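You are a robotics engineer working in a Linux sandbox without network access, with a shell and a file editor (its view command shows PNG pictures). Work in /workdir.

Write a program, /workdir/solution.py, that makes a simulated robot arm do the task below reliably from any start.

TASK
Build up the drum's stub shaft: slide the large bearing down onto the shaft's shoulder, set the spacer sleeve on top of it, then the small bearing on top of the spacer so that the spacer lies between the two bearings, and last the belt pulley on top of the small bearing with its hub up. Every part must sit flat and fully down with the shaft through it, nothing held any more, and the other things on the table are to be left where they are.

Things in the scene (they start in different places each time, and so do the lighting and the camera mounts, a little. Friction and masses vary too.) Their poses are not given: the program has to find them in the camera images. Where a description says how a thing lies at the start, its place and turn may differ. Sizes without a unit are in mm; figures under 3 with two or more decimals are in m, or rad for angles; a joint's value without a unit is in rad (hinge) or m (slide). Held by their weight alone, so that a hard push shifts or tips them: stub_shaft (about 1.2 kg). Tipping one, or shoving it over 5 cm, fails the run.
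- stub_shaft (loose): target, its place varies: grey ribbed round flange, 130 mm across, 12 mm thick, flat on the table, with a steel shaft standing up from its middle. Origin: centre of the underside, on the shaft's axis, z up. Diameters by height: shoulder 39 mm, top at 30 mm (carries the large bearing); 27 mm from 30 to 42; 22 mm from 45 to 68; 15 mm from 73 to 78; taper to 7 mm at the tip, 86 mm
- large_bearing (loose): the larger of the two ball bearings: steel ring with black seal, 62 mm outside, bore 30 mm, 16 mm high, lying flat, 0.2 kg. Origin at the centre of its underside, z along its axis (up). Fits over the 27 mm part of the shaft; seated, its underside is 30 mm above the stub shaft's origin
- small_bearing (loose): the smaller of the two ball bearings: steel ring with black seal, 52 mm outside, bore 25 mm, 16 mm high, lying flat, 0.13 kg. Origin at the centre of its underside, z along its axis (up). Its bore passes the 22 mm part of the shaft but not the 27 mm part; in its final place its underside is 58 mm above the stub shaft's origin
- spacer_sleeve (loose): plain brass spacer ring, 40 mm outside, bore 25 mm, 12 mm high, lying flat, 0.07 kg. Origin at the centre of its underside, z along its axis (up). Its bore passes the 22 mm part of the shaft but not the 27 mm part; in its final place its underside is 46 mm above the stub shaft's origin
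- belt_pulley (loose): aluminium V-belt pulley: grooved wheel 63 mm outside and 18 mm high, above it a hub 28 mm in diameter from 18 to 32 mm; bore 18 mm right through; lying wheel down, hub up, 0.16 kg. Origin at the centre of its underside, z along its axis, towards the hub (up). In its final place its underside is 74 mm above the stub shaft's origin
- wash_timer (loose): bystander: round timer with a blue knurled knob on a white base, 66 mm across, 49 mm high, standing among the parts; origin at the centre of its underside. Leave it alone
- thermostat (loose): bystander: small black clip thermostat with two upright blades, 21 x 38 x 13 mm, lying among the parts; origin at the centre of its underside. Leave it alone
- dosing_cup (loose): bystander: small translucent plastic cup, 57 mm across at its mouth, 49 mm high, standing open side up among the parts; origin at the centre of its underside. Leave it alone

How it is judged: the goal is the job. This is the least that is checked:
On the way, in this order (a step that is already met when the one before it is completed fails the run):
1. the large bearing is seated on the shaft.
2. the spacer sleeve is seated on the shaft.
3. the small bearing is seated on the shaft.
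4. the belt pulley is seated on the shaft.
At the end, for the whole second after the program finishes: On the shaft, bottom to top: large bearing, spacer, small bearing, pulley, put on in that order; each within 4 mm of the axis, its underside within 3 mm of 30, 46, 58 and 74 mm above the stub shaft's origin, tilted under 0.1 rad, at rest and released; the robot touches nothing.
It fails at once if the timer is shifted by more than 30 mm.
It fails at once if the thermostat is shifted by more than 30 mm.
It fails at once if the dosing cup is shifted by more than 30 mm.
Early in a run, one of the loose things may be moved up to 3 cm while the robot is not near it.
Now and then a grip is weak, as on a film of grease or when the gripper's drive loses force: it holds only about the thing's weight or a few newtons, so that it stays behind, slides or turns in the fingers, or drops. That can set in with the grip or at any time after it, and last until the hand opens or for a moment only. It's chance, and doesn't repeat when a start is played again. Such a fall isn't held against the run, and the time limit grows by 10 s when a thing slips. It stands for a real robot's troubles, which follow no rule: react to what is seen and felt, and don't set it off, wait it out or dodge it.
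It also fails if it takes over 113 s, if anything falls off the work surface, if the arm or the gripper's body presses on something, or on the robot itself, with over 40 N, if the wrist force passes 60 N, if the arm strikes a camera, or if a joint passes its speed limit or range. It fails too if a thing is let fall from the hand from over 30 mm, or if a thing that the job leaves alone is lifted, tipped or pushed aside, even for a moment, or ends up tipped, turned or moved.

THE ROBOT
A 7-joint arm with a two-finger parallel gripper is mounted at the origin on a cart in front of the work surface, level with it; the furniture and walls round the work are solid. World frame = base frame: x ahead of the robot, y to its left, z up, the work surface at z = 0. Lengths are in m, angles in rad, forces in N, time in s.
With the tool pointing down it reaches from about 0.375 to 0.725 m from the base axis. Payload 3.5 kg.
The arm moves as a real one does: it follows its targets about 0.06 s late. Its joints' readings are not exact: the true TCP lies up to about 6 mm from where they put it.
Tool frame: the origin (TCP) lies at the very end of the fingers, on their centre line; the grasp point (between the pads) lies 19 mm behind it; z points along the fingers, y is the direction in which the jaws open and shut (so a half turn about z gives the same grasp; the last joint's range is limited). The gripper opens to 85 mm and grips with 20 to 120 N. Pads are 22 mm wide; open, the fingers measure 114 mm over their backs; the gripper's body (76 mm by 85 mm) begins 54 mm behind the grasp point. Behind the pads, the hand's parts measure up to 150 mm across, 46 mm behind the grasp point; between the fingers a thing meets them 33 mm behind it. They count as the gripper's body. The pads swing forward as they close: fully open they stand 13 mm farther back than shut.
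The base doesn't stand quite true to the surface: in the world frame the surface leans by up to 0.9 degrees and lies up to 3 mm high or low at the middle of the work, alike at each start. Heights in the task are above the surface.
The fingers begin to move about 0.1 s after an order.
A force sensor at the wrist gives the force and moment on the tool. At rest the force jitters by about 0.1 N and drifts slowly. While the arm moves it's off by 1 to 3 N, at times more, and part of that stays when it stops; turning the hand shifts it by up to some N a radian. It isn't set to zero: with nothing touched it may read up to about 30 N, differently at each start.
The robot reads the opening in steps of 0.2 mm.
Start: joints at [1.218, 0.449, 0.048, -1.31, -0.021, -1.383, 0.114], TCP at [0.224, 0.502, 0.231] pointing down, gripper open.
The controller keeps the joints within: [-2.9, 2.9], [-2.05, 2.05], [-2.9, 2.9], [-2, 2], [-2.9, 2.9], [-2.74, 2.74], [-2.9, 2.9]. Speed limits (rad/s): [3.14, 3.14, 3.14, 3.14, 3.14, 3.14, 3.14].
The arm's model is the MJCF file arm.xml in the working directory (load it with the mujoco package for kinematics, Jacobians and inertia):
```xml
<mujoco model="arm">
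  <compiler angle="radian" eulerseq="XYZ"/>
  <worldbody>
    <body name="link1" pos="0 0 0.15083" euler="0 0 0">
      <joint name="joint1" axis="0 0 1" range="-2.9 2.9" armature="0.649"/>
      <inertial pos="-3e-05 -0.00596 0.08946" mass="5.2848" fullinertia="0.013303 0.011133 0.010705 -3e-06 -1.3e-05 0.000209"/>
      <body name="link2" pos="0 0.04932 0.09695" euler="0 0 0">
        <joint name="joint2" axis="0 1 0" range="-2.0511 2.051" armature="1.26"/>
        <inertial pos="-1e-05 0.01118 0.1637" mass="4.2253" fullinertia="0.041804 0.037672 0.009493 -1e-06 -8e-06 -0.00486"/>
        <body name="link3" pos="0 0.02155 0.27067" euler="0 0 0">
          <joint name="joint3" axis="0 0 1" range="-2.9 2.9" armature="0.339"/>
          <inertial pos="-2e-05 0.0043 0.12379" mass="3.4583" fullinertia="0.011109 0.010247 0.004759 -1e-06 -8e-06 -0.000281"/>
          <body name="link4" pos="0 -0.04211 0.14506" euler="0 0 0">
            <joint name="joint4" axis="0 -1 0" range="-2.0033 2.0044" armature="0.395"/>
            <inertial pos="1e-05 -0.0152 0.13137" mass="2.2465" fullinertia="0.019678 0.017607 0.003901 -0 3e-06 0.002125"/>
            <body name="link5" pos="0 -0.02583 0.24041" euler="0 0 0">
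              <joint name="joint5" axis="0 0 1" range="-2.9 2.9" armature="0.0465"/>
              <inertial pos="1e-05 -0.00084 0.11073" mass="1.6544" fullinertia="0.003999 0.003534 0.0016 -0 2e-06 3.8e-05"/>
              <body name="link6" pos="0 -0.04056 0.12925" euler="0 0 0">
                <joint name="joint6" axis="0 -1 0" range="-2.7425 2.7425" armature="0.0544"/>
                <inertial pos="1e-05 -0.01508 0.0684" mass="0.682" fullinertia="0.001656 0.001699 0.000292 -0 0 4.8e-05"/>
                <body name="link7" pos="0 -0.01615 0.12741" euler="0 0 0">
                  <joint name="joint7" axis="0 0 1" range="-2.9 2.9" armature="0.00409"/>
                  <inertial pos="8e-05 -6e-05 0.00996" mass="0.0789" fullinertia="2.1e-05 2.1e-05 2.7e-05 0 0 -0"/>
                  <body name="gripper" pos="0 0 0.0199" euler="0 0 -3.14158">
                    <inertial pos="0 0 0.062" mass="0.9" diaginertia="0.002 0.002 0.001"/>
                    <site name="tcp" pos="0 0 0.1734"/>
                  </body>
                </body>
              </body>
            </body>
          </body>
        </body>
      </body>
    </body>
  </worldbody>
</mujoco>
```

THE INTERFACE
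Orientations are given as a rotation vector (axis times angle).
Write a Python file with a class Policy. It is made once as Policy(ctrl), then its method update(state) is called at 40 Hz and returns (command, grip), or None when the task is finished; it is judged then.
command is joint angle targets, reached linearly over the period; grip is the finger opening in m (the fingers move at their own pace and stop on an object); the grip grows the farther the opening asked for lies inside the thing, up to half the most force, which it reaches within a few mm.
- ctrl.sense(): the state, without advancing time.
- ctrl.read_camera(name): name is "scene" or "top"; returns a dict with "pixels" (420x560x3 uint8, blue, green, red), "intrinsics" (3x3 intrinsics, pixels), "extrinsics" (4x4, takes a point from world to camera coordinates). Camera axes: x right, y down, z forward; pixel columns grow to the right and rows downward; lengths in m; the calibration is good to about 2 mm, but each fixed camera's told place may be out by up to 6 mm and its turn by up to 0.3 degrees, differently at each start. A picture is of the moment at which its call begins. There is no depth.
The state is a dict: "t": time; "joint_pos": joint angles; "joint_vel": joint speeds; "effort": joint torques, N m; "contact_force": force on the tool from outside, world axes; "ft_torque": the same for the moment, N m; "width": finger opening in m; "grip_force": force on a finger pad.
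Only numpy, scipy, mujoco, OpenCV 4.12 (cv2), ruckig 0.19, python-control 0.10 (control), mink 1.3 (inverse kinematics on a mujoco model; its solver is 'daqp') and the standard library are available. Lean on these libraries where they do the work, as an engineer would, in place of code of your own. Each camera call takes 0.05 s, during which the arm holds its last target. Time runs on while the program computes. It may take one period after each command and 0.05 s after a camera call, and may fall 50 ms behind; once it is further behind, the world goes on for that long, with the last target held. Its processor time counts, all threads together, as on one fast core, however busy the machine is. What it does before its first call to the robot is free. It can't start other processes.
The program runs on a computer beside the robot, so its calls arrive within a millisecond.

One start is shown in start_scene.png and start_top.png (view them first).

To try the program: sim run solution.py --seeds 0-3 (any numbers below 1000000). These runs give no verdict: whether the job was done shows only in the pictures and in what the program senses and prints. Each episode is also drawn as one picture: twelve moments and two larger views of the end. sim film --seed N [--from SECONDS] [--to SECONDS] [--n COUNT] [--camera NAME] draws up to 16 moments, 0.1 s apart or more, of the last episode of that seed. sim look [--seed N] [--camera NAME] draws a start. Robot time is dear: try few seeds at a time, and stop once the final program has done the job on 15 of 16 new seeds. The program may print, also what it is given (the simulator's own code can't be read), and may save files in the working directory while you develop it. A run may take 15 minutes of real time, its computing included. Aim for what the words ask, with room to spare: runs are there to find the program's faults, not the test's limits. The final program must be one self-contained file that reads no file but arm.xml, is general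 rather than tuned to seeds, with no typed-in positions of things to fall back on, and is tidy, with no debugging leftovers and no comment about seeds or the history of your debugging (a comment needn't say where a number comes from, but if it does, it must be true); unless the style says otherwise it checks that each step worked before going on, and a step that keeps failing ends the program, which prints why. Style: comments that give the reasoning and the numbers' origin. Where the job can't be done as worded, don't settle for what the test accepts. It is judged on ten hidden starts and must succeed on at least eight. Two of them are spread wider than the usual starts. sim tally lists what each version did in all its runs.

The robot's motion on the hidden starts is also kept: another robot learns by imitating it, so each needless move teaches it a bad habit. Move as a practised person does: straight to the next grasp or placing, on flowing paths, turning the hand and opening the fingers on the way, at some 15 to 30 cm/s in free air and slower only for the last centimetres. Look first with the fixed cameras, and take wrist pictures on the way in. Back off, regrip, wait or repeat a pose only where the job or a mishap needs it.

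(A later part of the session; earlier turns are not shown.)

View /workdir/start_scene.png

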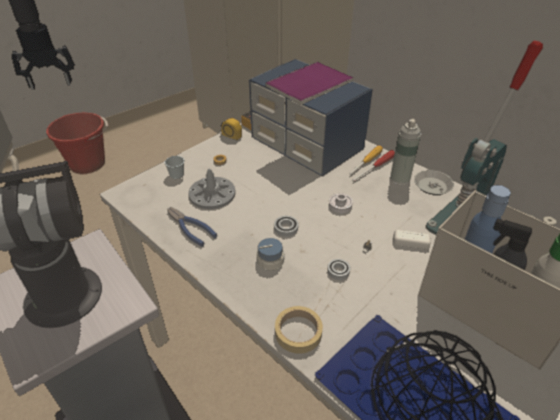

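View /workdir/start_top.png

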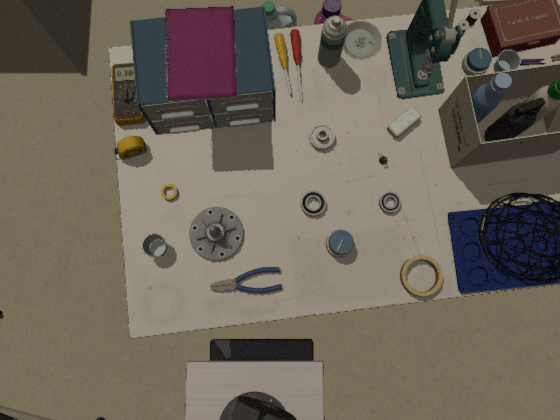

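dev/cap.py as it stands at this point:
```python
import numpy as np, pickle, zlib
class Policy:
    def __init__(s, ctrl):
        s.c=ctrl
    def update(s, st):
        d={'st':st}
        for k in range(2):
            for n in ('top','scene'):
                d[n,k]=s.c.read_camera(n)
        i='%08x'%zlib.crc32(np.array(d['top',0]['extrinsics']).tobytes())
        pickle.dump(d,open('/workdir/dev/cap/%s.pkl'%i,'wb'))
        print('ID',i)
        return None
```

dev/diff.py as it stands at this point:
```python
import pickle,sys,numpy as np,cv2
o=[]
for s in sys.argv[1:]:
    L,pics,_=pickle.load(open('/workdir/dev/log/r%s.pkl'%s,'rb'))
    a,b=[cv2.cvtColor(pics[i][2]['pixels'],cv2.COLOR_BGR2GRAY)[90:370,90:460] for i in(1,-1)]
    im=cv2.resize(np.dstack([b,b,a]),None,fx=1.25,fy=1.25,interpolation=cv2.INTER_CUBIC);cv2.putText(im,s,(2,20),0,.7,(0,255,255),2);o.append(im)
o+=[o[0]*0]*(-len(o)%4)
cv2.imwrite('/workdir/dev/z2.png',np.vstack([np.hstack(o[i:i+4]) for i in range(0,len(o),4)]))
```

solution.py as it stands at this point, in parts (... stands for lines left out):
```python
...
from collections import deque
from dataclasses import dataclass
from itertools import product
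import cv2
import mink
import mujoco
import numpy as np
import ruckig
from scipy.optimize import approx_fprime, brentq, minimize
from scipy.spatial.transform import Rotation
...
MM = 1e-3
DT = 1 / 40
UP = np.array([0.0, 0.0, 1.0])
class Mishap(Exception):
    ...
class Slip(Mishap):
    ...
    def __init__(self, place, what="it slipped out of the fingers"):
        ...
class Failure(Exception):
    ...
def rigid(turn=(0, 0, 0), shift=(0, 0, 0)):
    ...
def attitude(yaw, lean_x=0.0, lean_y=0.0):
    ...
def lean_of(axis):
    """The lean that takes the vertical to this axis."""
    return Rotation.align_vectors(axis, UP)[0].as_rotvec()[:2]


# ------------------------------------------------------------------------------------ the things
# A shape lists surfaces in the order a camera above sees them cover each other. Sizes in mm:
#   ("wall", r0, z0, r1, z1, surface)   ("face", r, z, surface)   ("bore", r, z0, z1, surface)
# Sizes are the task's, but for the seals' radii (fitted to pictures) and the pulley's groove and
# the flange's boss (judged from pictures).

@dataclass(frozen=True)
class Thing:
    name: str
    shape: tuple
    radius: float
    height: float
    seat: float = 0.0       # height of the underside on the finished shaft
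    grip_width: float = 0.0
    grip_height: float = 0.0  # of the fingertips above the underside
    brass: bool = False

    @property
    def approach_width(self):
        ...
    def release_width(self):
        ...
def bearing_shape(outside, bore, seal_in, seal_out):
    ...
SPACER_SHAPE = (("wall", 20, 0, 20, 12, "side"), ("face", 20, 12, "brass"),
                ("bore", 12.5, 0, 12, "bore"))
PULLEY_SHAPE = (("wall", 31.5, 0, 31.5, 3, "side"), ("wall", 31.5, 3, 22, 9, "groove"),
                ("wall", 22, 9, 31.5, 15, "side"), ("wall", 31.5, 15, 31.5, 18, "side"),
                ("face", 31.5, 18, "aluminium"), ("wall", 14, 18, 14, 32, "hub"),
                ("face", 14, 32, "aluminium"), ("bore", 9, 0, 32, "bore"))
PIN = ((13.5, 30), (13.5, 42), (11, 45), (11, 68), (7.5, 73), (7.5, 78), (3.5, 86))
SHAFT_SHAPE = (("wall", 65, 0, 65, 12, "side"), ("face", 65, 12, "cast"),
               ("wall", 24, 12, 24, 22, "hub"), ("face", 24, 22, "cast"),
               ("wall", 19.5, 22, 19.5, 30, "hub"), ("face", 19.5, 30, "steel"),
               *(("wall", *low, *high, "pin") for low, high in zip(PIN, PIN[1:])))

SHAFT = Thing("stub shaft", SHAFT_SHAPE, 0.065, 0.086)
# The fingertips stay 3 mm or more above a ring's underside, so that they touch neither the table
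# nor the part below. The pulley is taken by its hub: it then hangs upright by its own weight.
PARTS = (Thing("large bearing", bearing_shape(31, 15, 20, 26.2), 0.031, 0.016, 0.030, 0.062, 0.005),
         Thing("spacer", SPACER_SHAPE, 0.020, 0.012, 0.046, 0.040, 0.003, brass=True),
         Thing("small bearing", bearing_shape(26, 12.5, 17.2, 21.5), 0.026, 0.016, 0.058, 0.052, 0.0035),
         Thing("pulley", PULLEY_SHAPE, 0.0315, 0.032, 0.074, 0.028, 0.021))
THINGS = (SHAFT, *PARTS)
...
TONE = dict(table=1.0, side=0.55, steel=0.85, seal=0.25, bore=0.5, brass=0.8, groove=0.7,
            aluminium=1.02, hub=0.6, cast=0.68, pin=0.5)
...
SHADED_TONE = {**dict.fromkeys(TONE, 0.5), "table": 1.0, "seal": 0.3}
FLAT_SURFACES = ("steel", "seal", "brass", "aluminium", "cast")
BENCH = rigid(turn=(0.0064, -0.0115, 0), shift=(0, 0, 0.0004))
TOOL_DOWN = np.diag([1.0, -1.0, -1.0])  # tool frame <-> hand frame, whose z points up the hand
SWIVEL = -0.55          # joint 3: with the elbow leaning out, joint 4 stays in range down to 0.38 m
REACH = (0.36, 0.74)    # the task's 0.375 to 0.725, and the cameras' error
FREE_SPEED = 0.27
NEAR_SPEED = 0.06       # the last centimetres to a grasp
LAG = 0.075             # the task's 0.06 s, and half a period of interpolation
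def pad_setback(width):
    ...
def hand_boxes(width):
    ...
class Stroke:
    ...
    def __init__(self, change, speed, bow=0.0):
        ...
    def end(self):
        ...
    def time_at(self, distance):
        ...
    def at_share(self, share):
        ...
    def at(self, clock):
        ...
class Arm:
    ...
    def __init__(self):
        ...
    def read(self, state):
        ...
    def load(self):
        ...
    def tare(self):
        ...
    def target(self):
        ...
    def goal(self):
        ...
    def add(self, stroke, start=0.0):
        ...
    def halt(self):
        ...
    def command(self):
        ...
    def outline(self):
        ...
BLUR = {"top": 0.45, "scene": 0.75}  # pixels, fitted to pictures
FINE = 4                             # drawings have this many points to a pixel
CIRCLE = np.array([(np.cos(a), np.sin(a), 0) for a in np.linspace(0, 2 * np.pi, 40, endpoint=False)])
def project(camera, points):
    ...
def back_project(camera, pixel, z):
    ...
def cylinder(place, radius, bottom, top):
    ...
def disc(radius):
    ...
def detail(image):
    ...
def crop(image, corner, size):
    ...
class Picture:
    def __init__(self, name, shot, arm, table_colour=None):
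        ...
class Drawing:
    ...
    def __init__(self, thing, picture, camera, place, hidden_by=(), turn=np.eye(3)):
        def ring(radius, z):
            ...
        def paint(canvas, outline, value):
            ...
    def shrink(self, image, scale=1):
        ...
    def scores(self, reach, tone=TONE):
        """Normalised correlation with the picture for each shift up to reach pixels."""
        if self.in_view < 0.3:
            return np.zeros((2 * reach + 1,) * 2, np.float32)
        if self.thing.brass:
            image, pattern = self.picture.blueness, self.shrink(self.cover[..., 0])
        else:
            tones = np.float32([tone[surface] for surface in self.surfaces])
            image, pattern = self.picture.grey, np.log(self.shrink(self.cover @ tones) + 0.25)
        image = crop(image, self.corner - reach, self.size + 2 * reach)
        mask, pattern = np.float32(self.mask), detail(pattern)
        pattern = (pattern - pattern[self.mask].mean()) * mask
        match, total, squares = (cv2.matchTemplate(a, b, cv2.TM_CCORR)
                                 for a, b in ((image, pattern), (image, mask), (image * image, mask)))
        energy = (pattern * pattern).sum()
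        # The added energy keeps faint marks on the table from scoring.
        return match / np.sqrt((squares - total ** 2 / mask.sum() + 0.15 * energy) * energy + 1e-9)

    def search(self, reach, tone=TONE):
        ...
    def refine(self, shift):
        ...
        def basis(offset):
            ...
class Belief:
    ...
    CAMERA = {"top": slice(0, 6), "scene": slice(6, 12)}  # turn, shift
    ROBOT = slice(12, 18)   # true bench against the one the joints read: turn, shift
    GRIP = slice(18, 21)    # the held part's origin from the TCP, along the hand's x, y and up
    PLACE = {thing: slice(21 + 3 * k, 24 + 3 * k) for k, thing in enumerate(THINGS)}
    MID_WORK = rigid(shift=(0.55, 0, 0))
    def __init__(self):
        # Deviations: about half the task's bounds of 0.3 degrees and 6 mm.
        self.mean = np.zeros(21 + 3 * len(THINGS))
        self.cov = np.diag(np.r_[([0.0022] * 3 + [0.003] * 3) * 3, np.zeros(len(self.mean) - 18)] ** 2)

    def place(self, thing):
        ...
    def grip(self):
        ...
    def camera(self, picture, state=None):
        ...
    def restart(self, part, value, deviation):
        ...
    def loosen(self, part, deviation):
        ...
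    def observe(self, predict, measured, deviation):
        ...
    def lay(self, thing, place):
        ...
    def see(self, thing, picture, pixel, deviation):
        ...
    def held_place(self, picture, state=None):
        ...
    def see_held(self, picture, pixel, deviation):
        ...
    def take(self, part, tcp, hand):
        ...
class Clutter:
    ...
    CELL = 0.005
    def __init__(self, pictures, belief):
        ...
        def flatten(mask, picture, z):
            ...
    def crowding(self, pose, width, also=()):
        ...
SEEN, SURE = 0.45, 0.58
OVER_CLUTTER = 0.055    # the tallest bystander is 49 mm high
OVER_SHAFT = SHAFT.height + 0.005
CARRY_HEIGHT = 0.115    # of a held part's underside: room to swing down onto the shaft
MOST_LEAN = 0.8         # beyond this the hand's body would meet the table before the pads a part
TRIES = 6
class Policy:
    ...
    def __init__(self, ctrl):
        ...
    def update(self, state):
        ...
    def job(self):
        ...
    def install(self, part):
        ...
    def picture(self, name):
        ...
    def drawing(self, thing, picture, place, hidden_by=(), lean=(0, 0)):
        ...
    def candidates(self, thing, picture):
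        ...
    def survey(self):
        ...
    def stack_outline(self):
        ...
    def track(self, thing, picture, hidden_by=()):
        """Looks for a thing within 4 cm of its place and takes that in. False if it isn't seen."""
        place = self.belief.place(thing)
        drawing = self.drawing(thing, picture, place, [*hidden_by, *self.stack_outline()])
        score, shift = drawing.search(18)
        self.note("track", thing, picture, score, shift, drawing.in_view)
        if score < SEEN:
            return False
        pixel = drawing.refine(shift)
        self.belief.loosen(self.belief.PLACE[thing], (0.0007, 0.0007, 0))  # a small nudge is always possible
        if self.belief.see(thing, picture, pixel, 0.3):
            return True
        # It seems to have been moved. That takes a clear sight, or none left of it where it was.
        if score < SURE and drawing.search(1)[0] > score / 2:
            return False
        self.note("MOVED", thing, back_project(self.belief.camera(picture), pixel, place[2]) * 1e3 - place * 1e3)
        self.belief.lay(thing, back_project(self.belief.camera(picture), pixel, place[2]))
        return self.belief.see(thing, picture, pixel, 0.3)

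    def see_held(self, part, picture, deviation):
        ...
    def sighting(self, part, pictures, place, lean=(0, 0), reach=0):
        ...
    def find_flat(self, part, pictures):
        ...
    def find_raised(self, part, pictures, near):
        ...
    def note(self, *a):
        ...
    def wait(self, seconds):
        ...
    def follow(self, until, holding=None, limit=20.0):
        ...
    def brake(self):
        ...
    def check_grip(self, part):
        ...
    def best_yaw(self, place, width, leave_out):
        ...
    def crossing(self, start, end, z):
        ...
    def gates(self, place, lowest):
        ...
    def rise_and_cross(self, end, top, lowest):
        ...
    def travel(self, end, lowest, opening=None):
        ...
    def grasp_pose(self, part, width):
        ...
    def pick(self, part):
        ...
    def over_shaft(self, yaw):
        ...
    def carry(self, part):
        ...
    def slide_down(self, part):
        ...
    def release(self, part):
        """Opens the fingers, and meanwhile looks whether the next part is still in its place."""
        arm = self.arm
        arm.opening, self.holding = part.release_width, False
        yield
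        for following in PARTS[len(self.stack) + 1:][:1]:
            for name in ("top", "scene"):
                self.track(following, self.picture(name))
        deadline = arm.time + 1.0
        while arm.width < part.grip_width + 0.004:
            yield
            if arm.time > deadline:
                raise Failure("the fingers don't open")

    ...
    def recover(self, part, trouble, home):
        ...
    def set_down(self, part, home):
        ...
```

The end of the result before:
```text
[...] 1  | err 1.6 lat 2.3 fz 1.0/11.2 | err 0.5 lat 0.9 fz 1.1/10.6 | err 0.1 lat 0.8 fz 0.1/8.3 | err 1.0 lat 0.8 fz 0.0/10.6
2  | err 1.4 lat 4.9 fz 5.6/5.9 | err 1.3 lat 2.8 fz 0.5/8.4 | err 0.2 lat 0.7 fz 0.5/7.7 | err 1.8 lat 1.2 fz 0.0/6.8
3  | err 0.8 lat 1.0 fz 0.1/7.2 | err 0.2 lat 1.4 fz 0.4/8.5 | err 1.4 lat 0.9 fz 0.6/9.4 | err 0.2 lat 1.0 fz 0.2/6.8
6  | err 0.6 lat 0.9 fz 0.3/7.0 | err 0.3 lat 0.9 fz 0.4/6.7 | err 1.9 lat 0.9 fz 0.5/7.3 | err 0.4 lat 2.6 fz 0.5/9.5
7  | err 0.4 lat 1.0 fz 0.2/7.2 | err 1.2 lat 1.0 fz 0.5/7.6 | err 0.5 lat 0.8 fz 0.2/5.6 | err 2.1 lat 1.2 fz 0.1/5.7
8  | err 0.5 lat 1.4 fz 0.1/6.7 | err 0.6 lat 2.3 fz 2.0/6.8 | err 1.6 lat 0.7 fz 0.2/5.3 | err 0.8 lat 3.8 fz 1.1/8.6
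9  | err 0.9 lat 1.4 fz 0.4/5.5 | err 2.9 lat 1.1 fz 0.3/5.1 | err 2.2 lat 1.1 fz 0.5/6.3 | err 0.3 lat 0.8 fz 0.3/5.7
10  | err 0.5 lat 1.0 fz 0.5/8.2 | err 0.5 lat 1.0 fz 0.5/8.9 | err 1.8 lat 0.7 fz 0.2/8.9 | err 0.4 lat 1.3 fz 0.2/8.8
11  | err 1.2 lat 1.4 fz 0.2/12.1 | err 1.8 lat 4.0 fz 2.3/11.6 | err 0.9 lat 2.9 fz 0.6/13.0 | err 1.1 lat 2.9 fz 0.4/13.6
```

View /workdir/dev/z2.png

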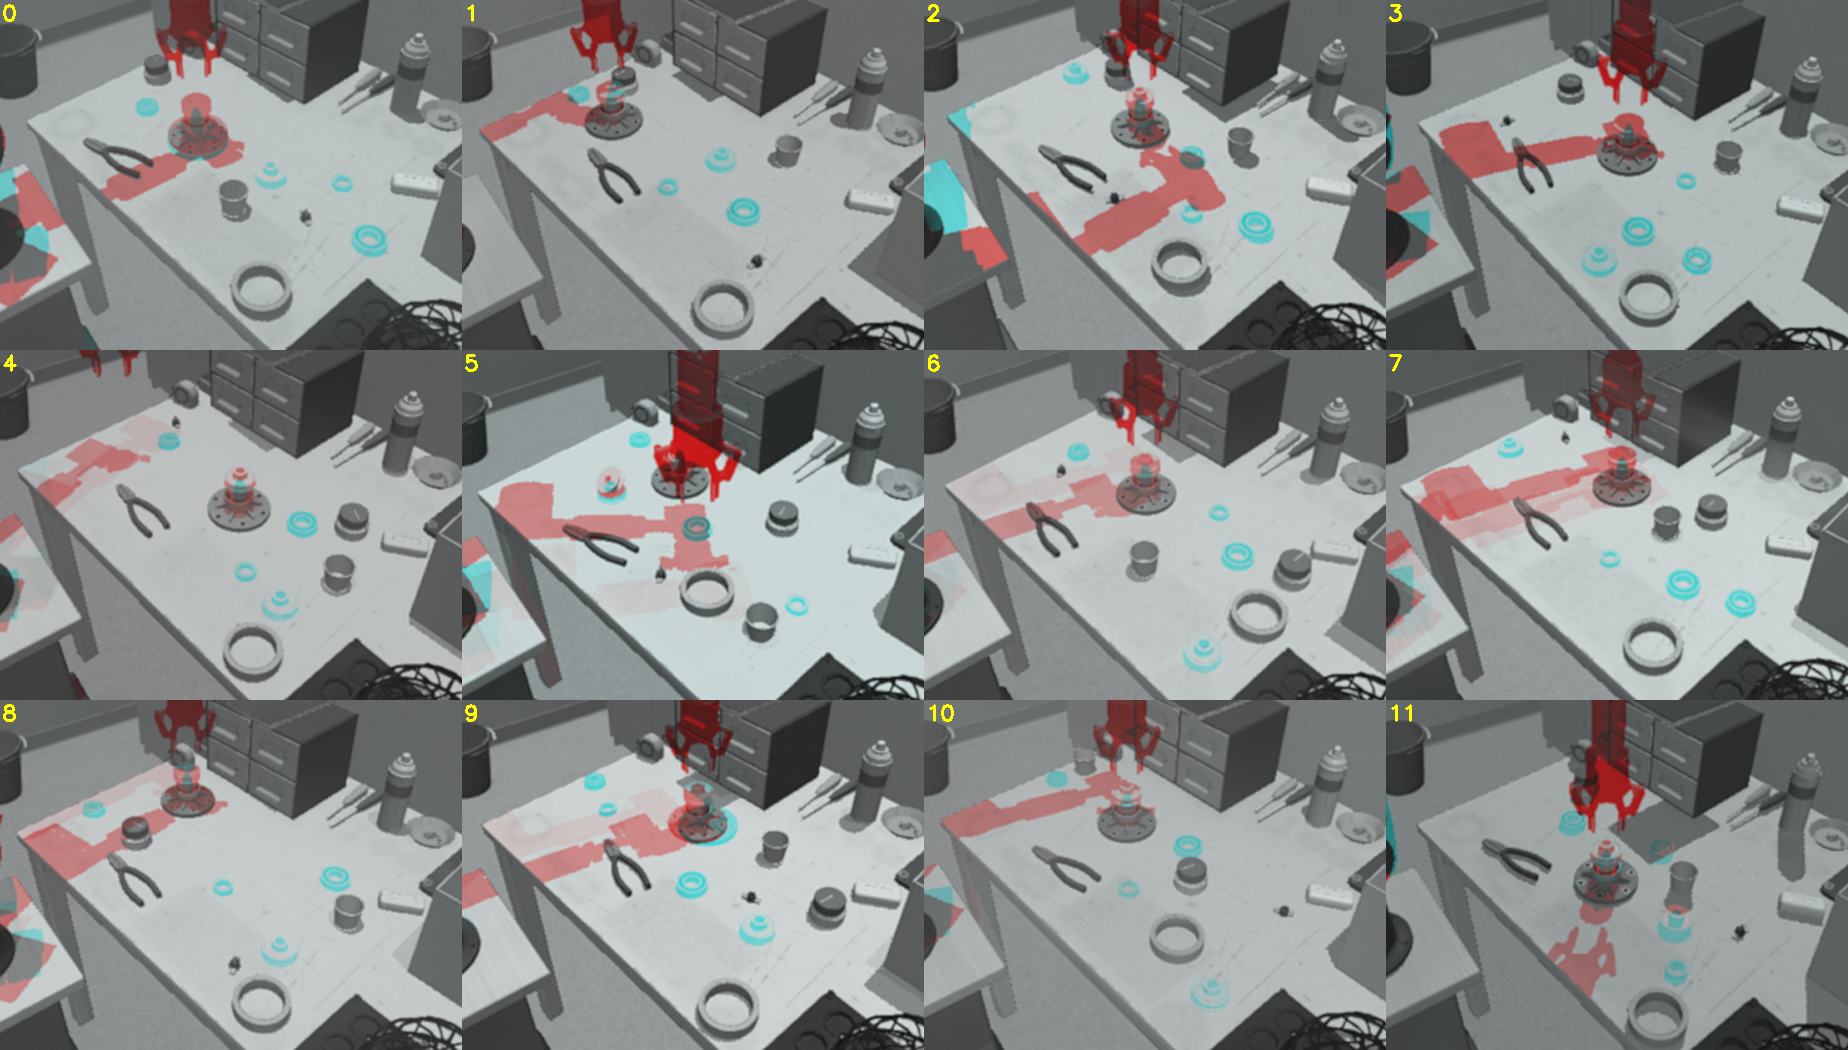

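```bash
cd /workdir; python - <<'E'
s=open('solution.py').read()
def rep(a,b):
    global s
    assert s.count(a)==1,(s.count(a),a)
    s=s.replace(a,b)
rep('''        self.cov = np.diag(''','''        # The joints' errors are the same at each start; this is the filter's own estimate of their
        # effect, pooled over trial runs.
        self.mean[self.ROBOT] = 0.0008, 0.0008, 0.0025, -0.002, 0.0024, -0.0018
        self.cov = np.diag(''')
rep('''        # Deviations: about half the task's bounds of 0.3 degrees and 6 mm.
''','')
rep('''        self.cov = np.diag(''','''        # Deviations: about half the task's bounds of 0.3 degrees and 6 mm.
        self.cov = np.diag(''')
rep('''    brass: bool = False
''','''    brass: bool = False
    likeness: float = 1.0   # how well the drawing can match; scores are divided by it
''')
rep('SHAFT_SHAPE, 0.065, 0.086)','SHAFT_SHAPE, 0.065, 0.086, likeness=0.75)  # its ribs and holes aren\'t drawn')
rep('''        return match / np.sqrt((squares - total ** 2 / mask.sum() + 0.15 * energy) * energy + 1e-9)''','''        spread = squares - total ** 2 / mask.sum() + 0.15 * energy
        return match / np.sqrt(spread * energy + 1e-9) / self.thing.likeness''')
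rep('''        # It seems to have been moved. That takes a clear sight, or none left of it where it was.
        if score < SURE and drawing.search(1)[0] > score / 2:
''','''        if score < SURE:  # to believe that it has been moved takes a clear sight
''')
rep('''        for following in PARTS[len(self.stack) + 1:][:1]:
            for name in ("top", "scene"):
                self.track(following, self.picture(name))
''','''        waiting = PARTS[len(self.stack) + 1:]
        for name in ("top", "scene") if waiting else ():
            picture = self.picture(name)
            for other in waiting:
                self.track(other, picture)
''')
rep("looks whether the next part is still in its place","looks whether the waiting parts are still in their places")
open('solution.py','w').write(s)
E
sim run dev/cap.py --seeds 100-135 > dev/o.txt; python - <<'E'
import re,os
t=open('/workdir/dev/o.txt').read()
for s,i in re.findall(r'seed (\d+):.*?ID (\w+)',t,re.S):
    os.rename(f'/workdir/dev/cap/{i}.pkl',f'/workdir/dev/cap/s{int(s):03d}.pkl')
E
cat > dev/off2.py <<'E'
import sys,pickle,glob,time; sys.path.insert(0,'/workdir')
import os; os.chdir('/workdir')
from solution import *
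class C:
    def __init__(s,d): s.d=d
    def sense(s): return s.d['st']
    def read_camera(s,n): return s.d[n,0]
class Q(Policy):
    def note(s,w,th,sc,pl): sc=np.sort(sc)[::-1]; s.o+=' | %.2f %.2f r%.2f'%(sc[0],sc[1],np.linalg.norm(pl))
ims=[]
for fn in sorted(glob.glob('dev/cap/s1*.pkl')):
    d=pickle.load(open(fn,'rb'));p=Q(C(d));p.o='';p.arm.read(d['st']);p.survey()
    pic=p.picture('top');P=p.belief.camera(pic);im=d['top',0]['pixels'].copy();cr=[]
    for th in THINGS:
        q=p.belief.place(th);w=th.approach_width
        pose=p.grasp_pose(th,w)[:4] if th is not SHAFT else np.r_[q+UP*.03,p.best_yaw(q+UP*.03,.076,SHAFT)]
        y=pose[3];e=np.array([-np.sin(y),np.cos(y),0])*(w/2+.0145 if th is not SHAFT else .07)
        cv2.line(im,*[tuple(np.int32(project(P,q+UP*.01+k*e)*16).tolist()) for k in(1,-1)],[(255,255,255),(0,0,255),(0,160,0),(255,0,0),(255,0,255)][THINGS.index(th)],1,cv2.LINE_AA,4)
        cr.append('%.0f/%+.0f'%(p.clutter.crowding(pose,w if th is not SHAFT else .076),np.degrees(y-np.arctan2(*(q-p.scene_eye)[1::-1]))))
    print(fn[8:12],p.o,*cr);im=im[90:330,100:480];cv2.putText(im,fn[8:12],(2,230),0,.5,(0,255,255));ims.append(im)
ims+=[ims[0]*0]*(-len(ims)%5)
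cv2.imwrite('dev/m.png',np.vstack([np.hstack(ims[i:i+5]) for i in range(0,len(ims),5)]))
E
OMP_NUM_THREADS=1 python dev/off2.py
```

View /workdir/dev/m.png

```text
s100  | 0.79 0.24 r0.63 | 0.81 0.34 r0.59 | 0.77 0.23 r0.68 | 0.74 0.28 r0.64 | 0.77 0.34 r0.50 0/+0 1/-7 0/+0 0/+0 0/+0
s101  | 0.79 0.23 r0.59 | 0.83 0.38 r0.56 | 0.77 0.27 r0.46 | 0.80 0.32 r0.62 | 0.84 0.44 r0.72 0/+0 0/+0 0/+0 0/+0 0/+0
s102  | 0.76 0.20 r0.51 | 0.84 0.38 r0.58 | 0.76 0.36 r0.67 | 0.77 0.42 r0.73 | 0.74 0.32 r0.60 0/+0 0/+0 19/+83 0/+0 0/+0
s103  | 0.82 0.23 r0.67 | 0.89 0.43 r0.43 | 0.80 0.34 r0.47 | 0.78 0.34 r0.58 | 0.77 0.48 r0.47 0/+0 0/+0 0/+0 0/+0 0/+0
s104  | 0.86 0.21 r0.56 | 0.84 0.29 r0.57 | 0.80 0.38 r0.47 | 0.87 0.30 r0.54 | 0.80 0.37 r0.67 0/+0 0/+7 0/+0 0/+0 0/+0
s105  | 0.80 0.18 r0.63 | 0.83 0.28 r0.55 | 0.77 0.33 r0.66 | 0.82 0.40 r0.66 | 0.87 0.25 r0.67 0/+0 0/+0 0/+0 0/+0 0/+0
s106  | 0.59 0.22 r0.62 | 0.82 0.25 r0.59 | 0.80 0.26 r0.62 | 0.80 0.31 r0.43 | 0.61 0.34 r0.51 0/+0 0/-7 1/-22 0/+0 0/+0
s107  | 0.74 0.23 r0.49 | 0.82 0.30 r0.46 | 0.81 0.34 r0.60 | 0.83 0.31 r0.63 | 0.81 0.32 r0.53 0/+0 0/+0 0/+0 0/+0 0/+0
s108  | 0.79 0.22 r0.55 | 0.87 0.37 r0.46 | 0.80 0.26 r0.72 | 0.85 0.33 r0.71 | 0.75 0.43 r0.57 0/+0 0/+0 0/+0 0/+0 0/+0
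s109  | 0.86 0.24 r0.49 | 0.90 0.34 r0.57 | 0.75 0.30 r0.47 | 0.87 0.29 r0.63 | 0.84 0.42 r0.60 0/+0 0/+0 0/+0 0/+0 0/+0
s110  | 0.60 0.28 r0.49 | 0.85 0.48 r0.63 | 0.83 0.43 r0.53 | 0.75 0.43 r0.58 | 0.55 0.39 r0.58 0/+0 0/+0 0/+45 1/-30 0/+0
s111  | 0.53 0.23 r0.57 | 0.86 0.32 r0.43 | 0.81 0.38 r0.70 | 0.79 0.33 r0.60 | 0.36 0.32 r0.63 0/+0 3/+0 0/+0 0/+0 0/+22
s112  | 0.83 0.20 r0.61 | 0.86 0.39 r0.54 | 0.81 0.25 r0.50 | 0.81 0.35 r0.68 | 0.72 0.38 r0.57 0/+0 0/+0 0/+0 0/+0 0/+0
s113  | 0.87 0.20 r0.44 | 0.83 0.33 r0.54 | 0.77 0.26 r0.50 | 0.84 0.33 r0.53 | 0.84 0.47 r0.64 0/+0 0/+0 0/+0 0/+0 0/+0
s114  | 0.80 0.20 r0.65 | 0.87 0.48 r0.49 | 0.80 0.25 r0.70 | 0.82 0.27 r0.66 | 0.78 0.41 r0.49 0/+0 0/+23 0/+0 22/-60 0/-15
s115  | 0.88 0.30 r0.47 | 0.83 0.35 r0.51 | 0.76 0.32 r0.58 | 0.87 0.37 r0.55 | 0.83 0.45 r0.61 0/+0 0/+0 0/+15 0/+0 0/+0
s116  | 0.85 0.23 r0.43 | 0.80 0.33 r0.59 | 0.72 0.33 r0.67 | 0.84 0.26 r0.47 | 0.79 0.35 r0.44 0/+0 0/-7 0/+0 0/+0 0/+0
Traceback (most recent call last):
  File "/workdir/dev/off2.py", line 12, in <module>
    d=pickle.load(open(fn,'rb'));p=Q(C(d));p.o='';p.arm.read(d['st']);p.survey()
                                                                      ~~~~~~~~^^
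  File "/workdir/solution.py", line 672, in survey
    raise Failure(f"the {thing.name} is not to be seen within reach")
solution.Failure: the pulley is not to be seen within reach
```

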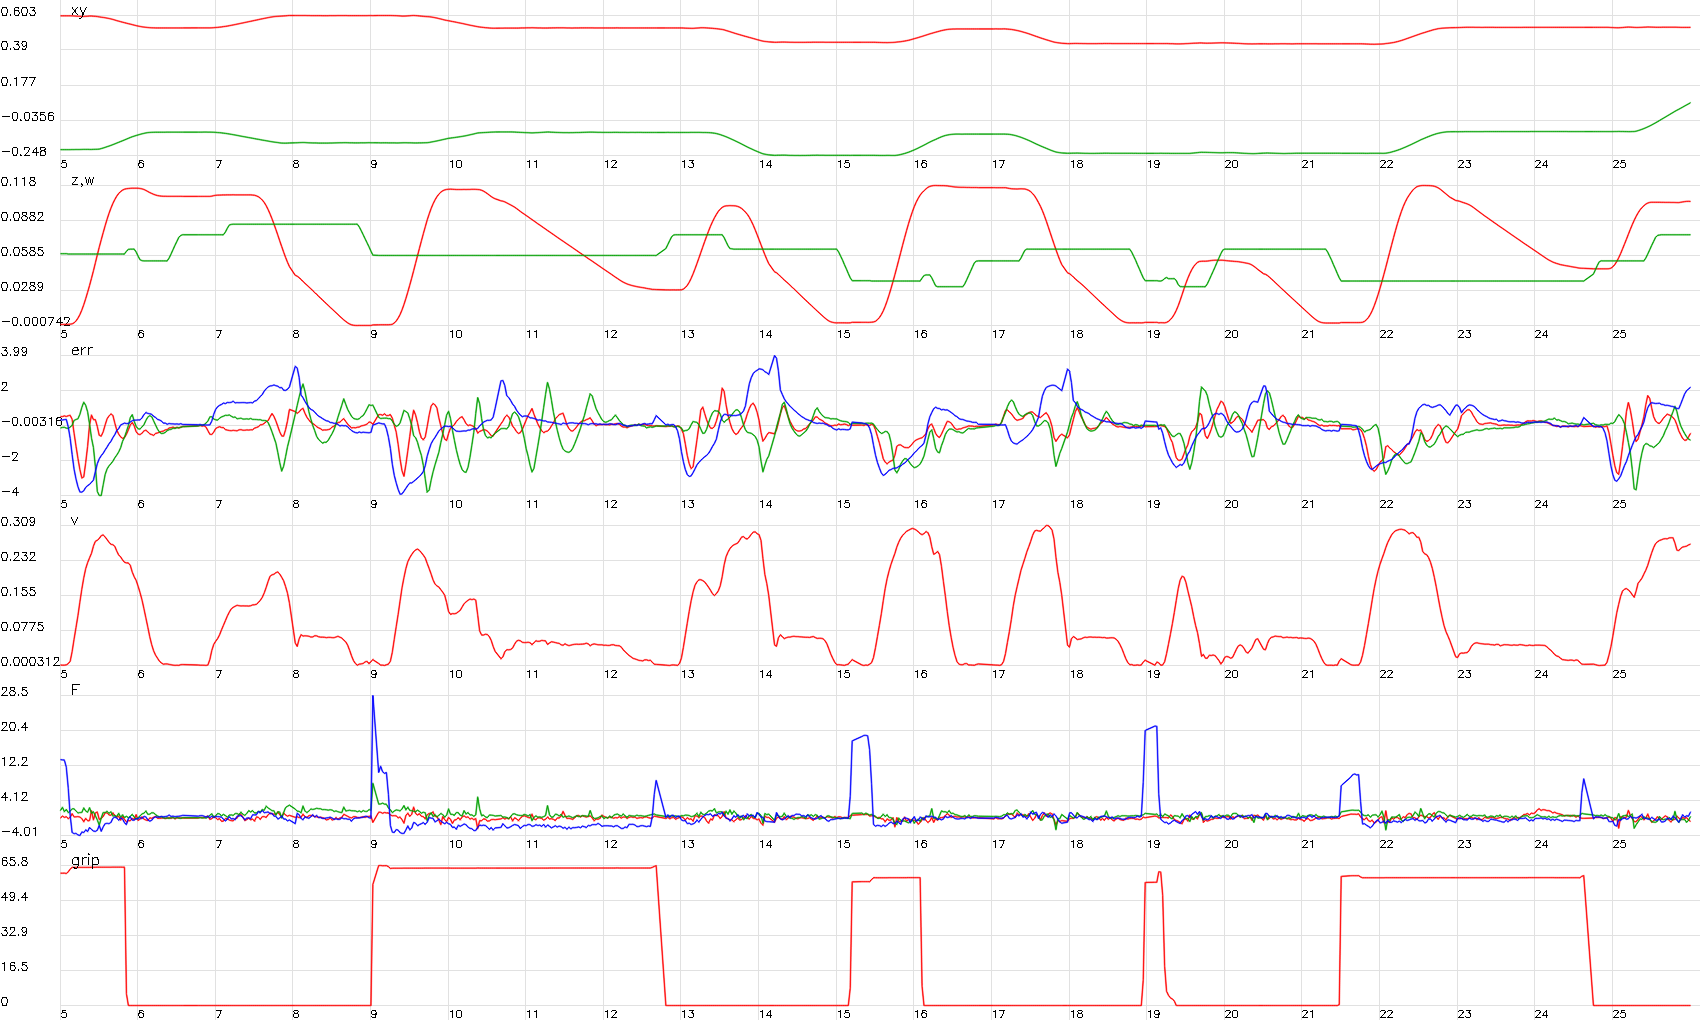

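```bash
cd /workdir; sed -i "s/;p.survey()$/\n    try: p.survey()\n    except Failure as e: print(fn,p.o,e); continue/" dev/off2.py; OMP_NUM_THREADS=1 python dev/off2.py | tail -19; python - <<'E'
import pickle,cv2,numpy as np
o=[]
for s in(111,117,110):
    d=pickle.load(open('/workdir/dev/cap/s%d.pkl'%s,'rb'))
    o.append(np.hstack([cv2.resize(d[n,0]['pixels'][110:330,110:480],None,fx=2.5,fy=2.5,interpolation=cv2.INTER_CUBIC) for n in('top','scene')]))
cv2.imwrite('/workdir/dev/z2.png',np.vstack(o))
E
```

View /workdir/dev/z2.png

View /workdir/dev/m.png

```text
dev/cap/s117.pkl  | 0.56 0.20 r0.52 | 0.82 0.24 r0.71 | 0.80 0.27 r0.71 | 0.70 0.30 r0.47 | 0.32 0.31 r0.43 the pulley is not to be seen within reach
s118  | 0.79 0.24 r0.58 | 0.84 0.39 r0.49 | 0.73 0.22 r0.68 | 0.81 0.40 r0.42 | 0.81 0.38 r0.64 0/+0 0/+0 0/+0 0/+0 0/+0
s119  | 0.89 0.18 r0.55 | 0.84 0.38 r0.49 | 0.77 0.27 r0.70 | 0.81 0.31 r0.57 | 0.84 0.43 r0.66 0/+0 0/+0 0/+0 0/+0 0/+0
s120  | 0.88 0.24 r0.58 | 0.81 0.34 r0.58 | 0.79 0.26 r0.67 | 0.85 0.42 r0.56 | 0.88 0.49 r0.70 0/+0 0/-38 0/+37 0/+0 0/+0
s121  | 0.85 0.26 r0.63 | 0.83 0.27 r0.62 | 0.72 0.38 r0.48 | 0.79 0.39 r0.47 | 0.63 0.37 r0.50 0/+0 0/+0 0/-15 0/+0 0/+0
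s122  | 0.87 0.22 r0.58 | 0.83 0.28 r0.59 | 0.74 0.31 r0.65 | 0.85 0.30 r0.53 | 0.84 0.38 r0.65 0/+0 0/+0 0/+15 0/+0 0/+0
s123  | 0.57 0.18 r0.59 | 0.81 0.44 r0.56 | 0.86 0.25 r0.45 | 0.77 0.43 r0.60 | 0.64 0.43 r0.64 0/+0 0/+0 0/+0 0/+0 0/+0
s124  | 0.90 0.20 r0.62 | 0.90 0.30 r0.72 | 0.79 0.25 r0.47 | 0.78 0.34 r0.51 | 0.88 0.43 r0.61 0/+0 1/-38 0/+0 0/+0 0/+0
s125  | 0.87 0.24 r0.52 | 0.79 0.33 r0.70 | 0.75 0.32 r0.56 | 0.82 0.31 r0.57 | 0.86 0.40 r0.54 0/+0 0/+0 0/-7 0/+0 0/+0
s126  | 0.81 0.28 r0.57 | 0.84 0.32 r0.54 | 0.76 0.31 r0.43 | 0.83 0.36 r0.62 | 0.78 0.33 r0.43 0/+0 0/+0 0/+0 0/+0 0/+0
s127  | 0.84 0.26 r0.46 | 0.85 0.36 r0.65 | 0.77 0.31 r0.64 | 0.79 0.31 r0.55 | 0.78 0.35 r0.54 0/+0 0/+0 0/+0 0/+0 0/+0
s128  | 0.74 0.23 r0.51 | 0.85 0.30 r0.63 | 0.82 0.37 r0.46 | 0.82 0.30 r0.53 | 0.69 0.34 r0.52 0/+0 0/-15 0/+0 0/+0 0/+0
s129  | 0.67 0.26 r0.45 | 0.87 0.31 r0.70 | 0.79 0.24 r0.62 | 0.85 0.37 r0.44 | 0.72 0.31 r0.60 0/+0 1/+60 1/-60 0/+0 0/+0
s130  | 0.77 0.22 r0.49 | 0.84 0.37 r0.48 | 0.76 0.23 r0.68 | 0.77 0.30 r0.46 | 0.78 0.39 r0.62 0/+0 0/+0 0/+0 0/+0 0/+0
s131  | 0.80 0.23 r0.54 | 0.84 0.37 r0.57 | 0.81 0.34 r0.48 | 0.82 0.41 r0.61 | 0.80 0.34 r0.66 0/+0 0/-22 0/+0 0/+0 0/+0
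s132  | 0.64 0.22 r0.56 | 0.76 0.31 r0.54 | 0.81 0.38 r0.71 | 0.85 0.33 r0.56 | 0.48 0.28 r0.65 0/+0 0/-30 0/+0 0/+0 0/+0
s133  | 0.59 0.21 r0.52 | 0.81 0.32 r0.64 | 0.81 0.25 r0.72 | 0.76 0.31 r0.56 | 0.52 0.35 r0.62 0/+0 0/+0 23/-82 0/+0 0/+0
s134  | 0.78 0.22 r0.56 | 0.87 0.30 r0.58 | 0.77 0.29 r0.68 | 0.82 0.31 r0.63 | 0.66 0.39 r0.46 0/+0 0/+0 0/+0 0/+0 0/+0
s135  | 0.74 0.29 r0.55 | 0.76 0.31 r0.48 | 0.77 0.26 r0.66 | 0.76 0.39 r0.72 | 0.50 0.33 r0.59 0/+0 0/+0 0/+7 0/+0 0/+0
```

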